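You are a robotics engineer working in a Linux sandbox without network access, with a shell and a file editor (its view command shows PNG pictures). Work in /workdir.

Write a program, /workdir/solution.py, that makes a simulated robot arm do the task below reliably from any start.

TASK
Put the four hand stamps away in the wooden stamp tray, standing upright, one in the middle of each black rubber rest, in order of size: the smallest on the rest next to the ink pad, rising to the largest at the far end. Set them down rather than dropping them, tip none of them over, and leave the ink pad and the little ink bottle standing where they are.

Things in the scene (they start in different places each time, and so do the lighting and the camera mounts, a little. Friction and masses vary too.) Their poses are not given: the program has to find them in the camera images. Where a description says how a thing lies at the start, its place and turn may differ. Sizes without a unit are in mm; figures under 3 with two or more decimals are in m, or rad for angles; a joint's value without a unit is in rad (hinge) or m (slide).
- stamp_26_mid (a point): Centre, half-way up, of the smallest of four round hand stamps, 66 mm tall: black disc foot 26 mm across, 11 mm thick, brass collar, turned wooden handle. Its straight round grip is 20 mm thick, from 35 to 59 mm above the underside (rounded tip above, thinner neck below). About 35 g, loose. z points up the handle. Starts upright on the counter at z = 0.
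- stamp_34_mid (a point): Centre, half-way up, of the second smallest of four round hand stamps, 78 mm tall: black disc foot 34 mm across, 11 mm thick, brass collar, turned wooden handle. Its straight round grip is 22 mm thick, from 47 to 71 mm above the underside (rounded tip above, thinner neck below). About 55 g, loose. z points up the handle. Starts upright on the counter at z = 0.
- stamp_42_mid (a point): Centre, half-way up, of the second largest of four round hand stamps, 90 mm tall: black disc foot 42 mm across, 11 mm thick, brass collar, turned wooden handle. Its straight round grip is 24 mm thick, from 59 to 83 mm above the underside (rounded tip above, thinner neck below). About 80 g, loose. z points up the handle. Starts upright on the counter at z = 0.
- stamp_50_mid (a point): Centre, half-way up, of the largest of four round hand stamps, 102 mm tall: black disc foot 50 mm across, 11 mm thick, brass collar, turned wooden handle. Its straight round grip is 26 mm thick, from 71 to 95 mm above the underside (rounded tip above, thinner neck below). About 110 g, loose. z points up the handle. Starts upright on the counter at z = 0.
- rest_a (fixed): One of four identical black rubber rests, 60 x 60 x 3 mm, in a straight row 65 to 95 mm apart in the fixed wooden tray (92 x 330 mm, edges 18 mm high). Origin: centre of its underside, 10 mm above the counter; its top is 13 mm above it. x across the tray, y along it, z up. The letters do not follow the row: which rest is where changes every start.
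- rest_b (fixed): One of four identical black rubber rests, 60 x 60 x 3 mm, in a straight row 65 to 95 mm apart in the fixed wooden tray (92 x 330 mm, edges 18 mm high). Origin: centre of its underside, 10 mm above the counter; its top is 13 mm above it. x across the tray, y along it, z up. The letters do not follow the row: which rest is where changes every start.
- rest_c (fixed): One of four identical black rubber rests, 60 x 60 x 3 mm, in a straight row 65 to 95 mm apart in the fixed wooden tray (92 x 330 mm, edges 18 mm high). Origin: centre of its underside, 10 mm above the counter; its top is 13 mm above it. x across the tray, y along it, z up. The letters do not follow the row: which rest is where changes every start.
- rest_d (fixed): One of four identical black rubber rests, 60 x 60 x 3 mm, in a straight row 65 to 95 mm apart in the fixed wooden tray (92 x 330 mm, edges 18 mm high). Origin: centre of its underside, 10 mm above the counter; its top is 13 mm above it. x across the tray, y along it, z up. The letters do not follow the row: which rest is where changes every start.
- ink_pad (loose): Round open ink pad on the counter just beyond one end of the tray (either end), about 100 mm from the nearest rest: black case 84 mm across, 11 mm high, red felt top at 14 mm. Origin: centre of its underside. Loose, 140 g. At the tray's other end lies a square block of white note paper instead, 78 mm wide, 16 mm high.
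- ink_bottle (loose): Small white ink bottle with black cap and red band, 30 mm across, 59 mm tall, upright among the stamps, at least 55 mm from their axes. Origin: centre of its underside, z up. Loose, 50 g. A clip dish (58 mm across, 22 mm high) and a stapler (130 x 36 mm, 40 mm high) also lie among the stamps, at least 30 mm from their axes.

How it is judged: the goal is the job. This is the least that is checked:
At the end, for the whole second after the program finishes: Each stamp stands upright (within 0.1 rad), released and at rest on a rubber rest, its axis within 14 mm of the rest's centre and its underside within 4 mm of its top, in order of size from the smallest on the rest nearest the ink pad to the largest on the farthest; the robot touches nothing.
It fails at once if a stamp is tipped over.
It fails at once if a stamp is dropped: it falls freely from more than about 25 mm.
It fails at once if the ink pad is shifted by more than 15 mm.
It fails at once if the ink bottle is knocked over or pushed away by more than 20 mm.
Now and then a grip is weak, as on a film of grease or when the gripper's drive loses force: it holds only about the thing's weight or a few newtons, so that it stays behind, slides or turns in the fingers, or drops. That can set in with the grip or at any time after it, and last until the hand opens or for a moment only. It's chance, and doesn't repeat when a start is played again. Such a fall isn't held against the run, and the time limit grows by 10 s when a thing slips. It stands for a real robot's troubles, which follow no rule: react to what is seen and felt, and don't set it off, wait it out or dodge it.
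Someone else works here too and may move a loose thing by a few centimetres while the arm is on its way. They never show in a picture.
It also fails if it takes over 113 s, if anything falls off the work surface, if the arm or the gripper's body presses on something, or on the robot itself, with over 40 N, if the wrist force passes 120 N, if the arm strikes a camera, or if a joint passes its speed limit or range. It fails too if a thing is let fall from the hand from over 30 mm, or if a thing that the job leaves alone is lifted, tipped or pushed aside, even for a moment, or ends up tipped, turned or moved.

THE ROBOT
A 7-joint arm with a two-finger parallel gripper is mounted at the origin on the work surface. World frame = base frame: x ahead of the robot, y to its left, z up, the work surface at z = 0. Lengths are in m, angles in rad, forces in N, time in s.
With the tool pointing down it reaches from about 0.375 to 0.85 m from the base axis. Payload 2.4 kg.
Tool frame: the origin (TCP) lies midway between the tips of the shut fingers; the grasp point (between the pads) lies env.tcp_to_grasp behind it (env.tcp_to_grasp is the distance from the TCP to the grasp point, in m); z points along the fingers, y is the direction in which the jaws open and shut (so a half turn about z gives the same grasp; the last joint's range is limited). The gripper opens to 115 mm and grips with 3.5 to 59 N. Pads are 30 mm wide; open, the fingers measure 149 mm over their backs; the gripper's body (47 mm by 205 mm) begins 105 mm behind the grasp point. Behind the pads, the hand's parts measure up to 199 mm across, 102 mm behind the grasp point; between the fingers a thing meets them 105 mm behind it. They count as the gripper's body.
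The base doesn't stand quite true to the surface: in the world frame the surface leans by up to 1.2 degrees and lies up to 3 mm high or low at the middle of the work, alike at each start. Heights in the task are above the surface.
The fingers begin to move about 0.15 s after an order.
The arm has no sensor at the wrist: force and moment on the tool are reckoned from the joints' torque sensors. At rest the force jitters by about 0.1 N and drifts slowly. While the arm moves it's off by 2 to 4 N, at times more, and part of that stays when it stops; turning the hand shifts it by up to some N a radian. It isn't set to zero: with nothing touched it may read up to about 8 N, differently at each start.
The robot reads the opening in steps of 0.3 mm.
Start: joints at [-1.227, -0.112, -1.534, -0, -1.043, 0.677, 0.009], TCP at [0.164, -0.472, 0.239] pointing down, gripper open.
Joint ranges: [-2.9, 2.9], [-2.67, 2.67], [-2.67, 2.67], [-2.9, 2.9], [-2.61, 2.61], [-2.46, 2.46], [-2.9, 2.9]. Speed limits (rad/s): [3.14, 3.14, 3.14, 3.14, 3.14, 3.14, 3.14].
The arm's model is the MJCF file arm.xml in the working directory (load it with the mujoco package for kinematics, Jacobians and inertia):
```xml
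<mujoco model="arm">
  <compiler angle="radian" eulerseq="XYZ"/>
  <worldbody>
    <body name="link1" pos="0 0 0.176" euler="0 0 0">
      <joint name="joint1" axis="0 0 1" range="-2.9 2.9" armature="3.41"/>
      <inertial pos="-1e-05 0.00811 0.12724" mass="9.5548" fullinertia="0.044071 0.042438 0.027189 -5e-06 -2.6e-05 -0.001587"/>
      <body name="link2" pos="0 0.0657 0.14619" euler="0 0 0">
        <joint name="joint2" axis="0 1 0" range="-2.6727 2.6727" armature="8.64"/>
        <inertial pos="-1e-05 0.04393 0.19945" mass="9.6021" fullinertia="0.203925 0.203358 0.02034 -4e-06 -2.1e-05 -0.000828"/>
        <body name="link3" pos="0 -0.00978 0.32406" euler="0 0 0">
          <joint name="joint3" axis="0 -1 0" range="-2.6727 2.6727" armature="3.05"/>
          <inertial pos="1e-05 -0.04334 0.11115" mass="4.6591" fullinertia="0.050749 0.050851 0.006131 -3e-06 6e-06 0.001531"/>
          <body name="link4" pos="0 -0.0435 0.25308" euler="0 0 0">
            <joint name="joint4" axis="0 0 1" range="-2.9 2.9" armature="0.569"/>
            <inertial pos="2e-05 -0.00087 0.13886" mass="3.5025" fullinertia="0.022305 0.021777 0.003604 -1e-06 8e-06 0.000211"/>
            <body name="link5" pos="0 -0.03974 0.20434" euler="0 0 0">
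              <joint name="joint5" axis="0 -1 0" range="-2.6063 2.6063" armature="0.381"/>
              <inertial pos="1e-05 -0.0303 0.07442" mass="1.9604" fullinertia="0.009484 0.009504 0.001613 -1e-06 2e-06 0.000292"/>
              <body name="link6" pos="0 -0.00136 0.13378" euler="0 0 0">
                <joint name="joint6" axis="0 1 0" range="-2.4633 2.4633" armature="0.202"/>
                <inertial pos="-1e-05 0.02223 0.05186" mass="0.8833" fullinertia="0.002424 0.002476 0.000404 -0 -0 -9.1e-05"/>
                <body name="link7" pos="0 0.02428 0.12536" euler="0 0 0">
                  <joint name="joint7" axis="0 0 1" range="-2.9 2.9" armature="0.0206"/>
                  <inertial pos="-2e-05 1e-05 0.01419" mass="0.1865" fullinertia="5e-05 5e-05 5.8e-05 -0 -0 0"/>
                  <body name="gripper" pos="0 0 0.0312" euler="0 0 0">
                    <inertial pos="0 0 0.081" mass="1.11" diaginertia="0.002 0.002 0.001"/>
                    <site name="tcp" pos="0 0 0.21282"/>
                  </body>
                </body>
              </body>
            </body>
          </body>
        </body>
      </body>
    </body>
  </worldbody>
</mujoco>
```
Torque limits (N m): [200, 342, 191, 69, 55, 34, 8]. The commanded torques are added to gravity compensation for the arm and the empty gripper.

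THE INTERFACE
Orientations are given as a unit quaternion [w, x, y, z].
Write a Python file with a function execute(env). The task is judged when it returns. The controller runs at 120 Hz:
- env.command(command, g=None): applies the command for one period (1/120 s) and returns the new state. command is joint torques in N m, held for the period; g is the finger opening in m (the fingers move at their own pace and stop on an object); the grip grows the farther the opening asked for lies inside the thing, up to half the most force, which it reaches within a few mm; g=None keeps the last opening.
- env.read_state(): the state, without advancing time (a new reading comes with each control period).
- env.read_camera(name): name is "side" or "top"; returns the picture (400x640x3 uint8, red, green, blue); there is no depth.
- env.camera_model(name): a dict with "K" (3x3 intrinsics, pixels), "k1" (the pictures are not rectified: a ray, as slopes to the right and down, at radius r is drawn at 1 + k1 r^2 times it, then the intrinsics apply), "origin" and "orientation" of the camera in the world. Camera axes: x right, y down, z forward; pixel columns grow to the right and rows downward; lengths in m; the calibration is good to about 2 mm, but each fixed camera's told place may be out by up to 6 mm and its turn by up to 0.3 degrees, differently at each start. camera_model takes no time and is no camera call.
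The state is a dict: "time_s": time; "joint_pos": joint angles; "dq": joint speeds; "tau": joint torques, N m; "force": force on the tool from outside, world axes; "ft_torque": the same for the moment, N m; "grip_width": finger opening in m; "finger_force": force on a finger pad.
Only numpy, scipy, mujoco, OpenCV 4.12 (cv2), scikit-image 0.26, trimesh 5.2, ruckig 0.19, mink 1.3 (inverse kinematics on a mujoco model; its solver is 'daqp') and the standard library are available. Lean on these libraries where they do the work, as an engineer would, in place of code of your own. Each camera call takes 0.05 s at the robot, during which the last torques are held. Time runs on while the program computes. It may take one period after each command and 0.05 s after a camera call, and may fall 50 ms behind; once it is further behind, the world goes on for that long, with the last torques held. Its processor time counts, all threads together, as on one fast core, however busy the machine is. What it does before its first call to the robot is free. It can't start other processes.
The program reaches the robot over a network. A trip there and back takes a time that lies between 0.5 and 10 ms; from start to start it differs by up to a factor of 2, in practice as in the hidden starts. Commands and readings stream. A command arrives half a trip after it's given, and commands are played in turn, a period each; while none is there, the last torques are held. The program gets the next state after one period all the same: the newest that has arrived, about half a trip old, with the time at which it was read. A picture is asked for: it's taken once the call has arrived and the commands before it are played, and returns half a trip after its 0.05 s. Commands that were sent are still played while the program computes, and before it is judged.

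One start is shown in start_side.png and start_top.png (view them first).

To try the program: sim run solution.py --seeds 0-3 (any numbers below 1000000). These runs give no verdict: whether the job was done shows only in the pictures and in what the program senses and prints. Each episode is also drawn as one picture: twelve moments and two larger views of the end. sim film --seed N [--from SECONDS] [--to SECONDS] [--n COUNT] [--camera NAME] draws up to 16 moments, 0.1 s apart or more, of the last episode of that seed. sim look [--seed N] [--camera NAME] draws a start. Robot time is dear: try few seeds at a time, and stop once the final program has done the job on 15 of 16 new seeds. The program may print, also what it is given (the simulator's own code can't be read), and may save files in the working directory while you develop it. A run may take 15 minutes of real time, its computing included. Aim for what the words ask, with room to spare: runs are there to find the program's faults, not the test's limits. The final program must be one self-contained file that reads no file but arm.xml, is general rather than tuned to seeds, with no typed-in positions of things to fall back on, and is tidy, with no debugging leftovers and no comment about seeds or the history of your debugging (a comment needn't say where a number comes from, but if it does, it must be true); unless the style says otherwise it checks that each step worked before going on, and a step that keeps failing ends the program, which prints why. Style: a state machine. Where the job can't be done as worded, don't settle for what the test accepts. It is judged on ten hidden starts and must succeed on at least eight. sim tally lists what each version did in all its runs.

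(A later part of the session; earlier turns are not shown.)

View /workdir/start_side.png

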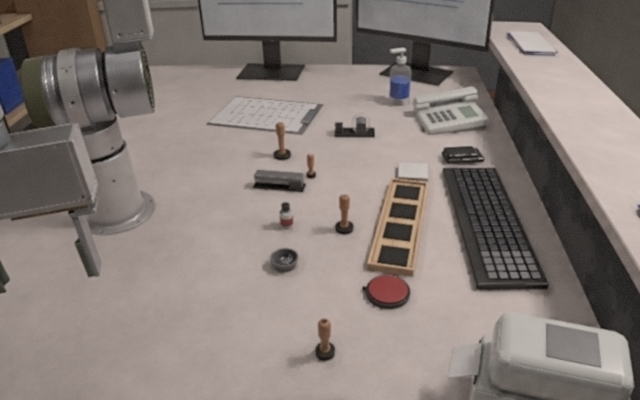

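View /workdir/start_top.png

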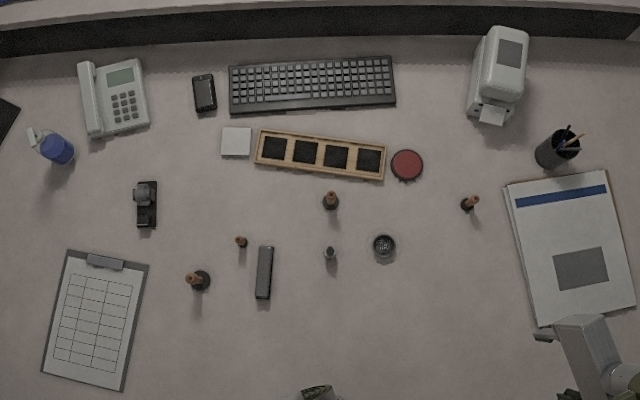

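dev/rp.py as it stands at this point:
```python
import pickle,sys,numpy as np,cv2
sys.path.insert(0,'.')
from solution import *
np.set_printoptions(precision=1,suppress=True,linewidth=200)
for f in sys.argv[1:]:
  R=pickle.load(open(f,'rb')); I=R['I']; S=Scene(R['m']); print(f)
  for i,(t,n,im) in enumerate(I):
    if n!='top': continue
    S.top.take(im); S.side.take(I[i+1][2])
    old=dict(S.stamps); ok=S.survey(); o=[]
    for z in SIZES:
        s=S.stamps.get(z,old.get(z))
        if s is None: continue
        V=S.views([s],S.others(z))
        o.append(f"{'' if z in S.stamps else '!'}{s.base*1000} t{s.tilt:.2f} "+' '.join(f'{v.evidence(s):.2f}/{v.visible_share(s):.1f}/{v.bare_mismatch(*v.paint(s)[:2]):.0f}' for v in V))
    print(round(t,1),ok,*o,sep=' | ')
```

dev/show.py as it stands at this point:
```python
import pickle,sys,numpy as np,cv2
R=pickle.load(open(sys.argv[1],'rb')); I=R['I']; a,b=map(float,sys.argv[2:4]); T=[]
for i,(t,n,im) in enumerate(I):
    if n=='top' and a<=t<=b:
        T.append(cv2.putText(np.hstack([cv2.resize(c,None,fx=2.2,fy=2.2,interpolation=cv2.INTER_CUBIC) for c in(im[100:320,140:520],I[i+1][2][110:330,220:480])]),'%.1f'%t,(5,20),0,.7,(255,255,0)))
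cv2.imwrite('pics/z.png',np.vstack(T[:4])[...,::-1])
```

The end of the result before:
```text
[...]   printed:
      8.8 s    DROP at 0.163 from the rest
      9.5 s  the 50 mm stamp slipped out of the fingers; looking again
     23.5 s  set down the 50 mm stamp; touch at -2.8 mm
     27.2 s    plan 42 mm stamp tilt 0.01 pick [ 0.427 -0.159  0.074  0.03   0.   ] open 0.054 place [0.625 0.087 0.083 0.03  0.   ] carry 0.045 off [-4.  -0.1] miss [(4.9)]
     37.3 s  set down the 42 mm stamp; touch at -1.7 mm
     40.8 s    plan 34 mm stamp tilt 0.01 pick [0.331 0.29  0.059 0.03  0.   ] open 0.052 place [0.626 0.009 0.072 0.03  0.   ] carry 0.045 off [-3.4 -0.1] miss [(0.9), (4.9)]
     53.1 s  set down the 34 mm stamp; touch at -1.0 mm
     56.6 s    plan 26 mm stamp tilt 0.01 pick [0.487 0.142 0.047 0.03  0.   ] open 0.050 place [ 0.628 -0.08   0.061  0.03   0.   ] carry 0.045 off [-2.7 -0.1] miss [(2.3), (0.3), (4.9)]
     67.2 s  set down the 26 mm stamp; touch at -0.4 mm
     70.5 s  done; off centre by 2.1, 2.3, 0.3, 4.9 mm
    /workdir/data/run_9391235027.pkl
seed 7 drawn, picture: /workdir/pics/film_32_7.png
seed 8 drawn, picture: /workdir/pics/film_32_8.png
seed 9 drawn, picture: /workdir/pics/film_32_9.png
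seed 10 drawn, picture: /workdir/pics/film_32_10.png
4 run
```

```bash
cd /workdir; python - <<'E'
import pickle,numpy as np,mujoco,cv2
np.set_printoptions(precision=4,suppress=True,linewidth=200)
m=mujoco.MjModel.from_xml_path('arm.xml'); d=mujoco.MjData(m); T=[]
for f in('9119923761','9391235027'):
    R=pickle.load(open(f'data/run_{f}.pkl','rb')); L=R['L']; print(f,R['m'][0]['origin'],R['m'][1]['origin'])
    for a,b in zip(L,L[1:]):
        if a['g']<.02<b['g'] and a['finger_force']>10:
            d.qpos[:]=a['joint_pos']; mujoco.mj_kinematics(m,d); print(a['time_s'],d.site_xpos[0],a['pose'],a['joint_pos'])
    I=R['I']; T.append(np.hstack([cv2.resize(c,None,fx=5,fy=5,interpolation=cv2.INTER_CUBIC) for c in(I[-2][2][130:220,210:390],I[-1][2][140:230,280:400])]))
cv2.imwrite('pics/z.png',np.vstack(T)[...,::-1])
L=pickle.load(open('data/run_9457136848.pkl','rb'))['L']
for t0,t1 in((5.5,7.2),(79,80.8)): print([(round(l['time_s'],2),round(l['finger_force'],1),round(l['grip_width']*1e3,1),round(float(l['pose'][2])*1e3)) for l in L[::10] if t0<l['time_s']<t1])
E
python dev/rp.py data/run_9391235027.pkl data/run_9119923761.pkl | sed 's#[0-9.-]*/[0-9.]*/[0-9]*##g'
```

View /workdir/pics/z.png

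```text
9119923761 [0.3363 0.0022 1.2123] [ 0.6406 -0.9363  0.7289]
9.5083 [0.6515 0.1164 0.1149] [0.6512 0.1145 0.1265 0.03   0.    ] [ 0.183   0.3811 -1.2668  0.0006 -0.8068  0.6859  1.7239]
20.6167 [0.5159 0.1611 0.0056] [ 0.5086  0.1607  0.0138  1.5158 -0.5248] [ 0.5926 -0.3182 -2.333  -0.4618 -0.741   0.0047  0.9263]
37.9583 [0.3915 0.0802 0.0781] [0.4029 0.0798 0.0788 1.5106 1.2464] [ 0.0597  1.0418 -0.8909  0.1784 -0.9313  1.5194  0.1754]
49.25 [0.5671 0.1136 0.1158] [0.5656 0.1145 0.1274 0.03   0.    ] [ 0.2049  0.1514 -1.5205  0.0004 -0.8799  0.5898  1.7363]
62.5833 [0.621  0.1668 0.0811] [0.6208 0.1668 0.0919 0.03   0.    ] [ 0.2687  0.3546 -1.3629  0.0007 -0.8026  0.6214  1.8094]
76.4 [0.6309 0.0869 0.0695] [0.6308 0.0868 0.0804 0.03   0.    ] [ 0.1434  0.3474 -1.394   0.0006 -0.7989  0.6012  1.6853]
92.2667 [0.6317 0.0098 0.0589] [0.6316 0.0095 0.0697 0.03   0.    ] [ 0.0222  0.3436 -1.4192  0.0005 -0.7968  0.5819  1.5622]
107.4583 [ 0.6339 -0.0796  0.0484] [ 0.6337 -0.08    0.0593  0.03    0.    ] [-0.1183  0.3726 -1.4057  0.0005 -0.7837  0.5796  1.4211]
9391235027 [0.3363 0.0022 1.2123] [ 0.6406 -0.9363  0.7289]
8.7917 [0.6561 0.008  0.116 ] [0.656  0.0062 0.1275 0.03   0.    ] [ 0.0184  0.3652 -1.2837  0.0007 -0.8109  0.6817  1.5591]
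22.8417 [0.6213 0.1667 0.08  ] [0.6208 0.1668 0.0908 0.03   0.    ] [ 0.269   0.3556 -1.3638 -0.0001 -0.8018  0.6197  1.8111]
36.625 [0.6209 0.0863 0.0698] [0.6206 0.0865 0.0808 0.03   0.    ] [ 0.1451  0.32   -1.4252 -0.0001 -0.8075  0.5884  1.6872]
52.3917 [0.6224 0.0092 0.0592] [0.6223 0.0092 0.0702 0.03   0.    ] [ 0.022   0.3184 -1.4477 -0.0002 -0.8048  0.5706  1.562 ]
66.4833 [ 0.6255 -0.0802  0.0487] [ 0.6253 -0.0803  0.0596  0.03    0.    ] [-0.1204  0.3499 -1.432  -0.0002 -0.7899  0.5696  1.4181]
[(5.56, 0.0, 34.0, 85), (5.64, 0.2, 29.0, 85), (5.72, 29.5, 25.3, 85), (5.81, 29.5, 25.3, 85), (5.89, 22.1, 25.6, 85), (5.97, 4.9, 25.9, 85), (6.06, 4.6, 25.9, 85), (6.14, 4.6, 25.9, 82), (6.22, 4.6, 25.9, 78), (6.31, 4.6, 25.9, 77), (6.39, 4.6, 25.9, 77), (6.47, 4.6, 25.9, 77), (6.56, 4.6, 25.9, 77), (6.64, 4.6, 25.9, 77), (6.72, 4.6, 25.9, 77), (6.81, 4.6, 25.9, 77), (6.89, 4.6, 25.9, 77), (6.97, 4.6, 25.9, 77), (7.06, 4.6, 25.9, 77), (7.14, 0.1, 27.3, 77)]
[(79.01, 0.0, 40.4, 57), (79.09, 0.0, 35.4, 57), (79.17, 0.0, 30.7, 57), (79.26, 0.1, 25.6, 57), (79.34, 29.5, 21.6, 57), (79.42, 29.4, 21.2, 57), (79.51, 29.6, 21.2, 57), (79.59, 3.7, 21.9, 57), (79.67, 3.2, 21.9, 57), (79.76, 3.2, 21.9, 55), (79.84, 3.2, 21.9, 51), (79.92, 3.2, 21.9, 49), (80.01, 3.2, 21.9, 49), (80.09, 3.2, 21.9, 49), (80.17, 3.2, 21.9, 49), (80.26, 3.2, 21.9, 49), (80.34, 3.2, 21.9, 49), (80.42, 3.2, 21.9, 49), (80.51, 3.2, 21.9, 49), (80.59, 3.2, 21.9, 49), (80.67, 3.2, 21.9, 49), (80.76, 0.0, 22.9, 49)]
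data/run_9391235027.pkl
0.1 | True | [486.9 141.4  -0. ] t0.01   | [330.5 289.4   0.2] t0.01   | [ 426.6 -159.8    3.5] t0.01   | [ 418.6 -274.5    4.6] t0.01  
13.3 | True | [486.9 141.4  -0. ] t0.01   | [330.5 289.4   0.2] t0.01   | [ 426.6 -159.8    3.5] t0.01   | [646.6  52.3  12.1] t0.01  
27.0 | True | [486.9 141.4  -0. ] t0.01   | [330.5 289.4   0.2] t0.01   | [ 426.6 -159.8    3.5] t0.01   | [624.5 164.8  11.3] t0.01  
40.7 | True | [486.9 141.4  -0. ] t0.01   | [330.5 289.4   0.2] t0.01   | [623.   85.6  12.1] t0.01   | [624.5 164.8  11.3] t0.01  
56.4 | True | [486.9 141.4  -0. ] t0.01   | [623.2   9.8  12.8] t0.01   | [623.6  86.   12.1] t0.01   | [624.5 164.9  11.3] t0.01  
70.3 | True | [626.2 -79.2  13.6] t0.01   | [622.9  10.   12.8] t0.01   | [623.6  86.   12.1] t0.01   | [624.5 164.9  11.3] t0.01  
data/run_9119923761.pkl
0.1 | True | [486.9 141.4  -0. ] t0.01   | [330.5 289.4   0.2] t0.01   | [ 426.6 -159.8    3.5] t0.01   | [ 418.6 -274.5    4.6] t0.01  
14.1 | True | [485.6 141.1  -0. ] t0.01   | [330.5 289.4   0.2] t0.01   | [ 426.6 -159.8    3.5] t0.01   | [590.3 155.2  34.6] t1.80  
25.0 | True | [477.2 146.4   0. ] t0.01   | [330.5 289.4   0.2] t0.01   | [ 426.6 -159.8    3.5] t0.01   | [592.4 158.1  34.5] t1.79  
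41.7 | True | [477.4 146.4   0. ] t0.01   | [330.5 289.4   0.2] t0.01   | [ 426.6 -159.8    3.5] t0.01   | [400.   81.2   1.5] t0.01  
53.9 | True | [477.4 146.4   0. ] t0.01   | [330.5 289.4   0.2] t0.01   | [ 426.6 -159.8    3.5] t0.01   | [605.8 141.   11.7] t0.01  
66.8 | True | [477.4 146.4   0. ] t0.01   | [330.5 289.4   0.2] t0.01   | [ 426.7 -159.5    3.5] t0.01   | [613.8 166.5  11.4] t0.01  
80.5 | True | [477.4 146.4   0. ] t0.01   | [330.5 289.4   0.2] t0.01   | [624.1  84.7  12.1] t0.01   | [613.9 166.9  11.4] t0.01  
96.2 | True | [477.4 146.4   0. ] t0.01   | [625.6   9.8  12.8] t0.01   | [625.1  85.4  12. ] t0.01   | [613.9 166.9  11.4] t0.01  
111.3 | True | [628.4 -76.4  13.5] t0.01   | [625.6   9.9  12.8] t0.01   | [624.8  85.4  12. ] t0.01   | [613.8 166.4  11.4] t0.01
```

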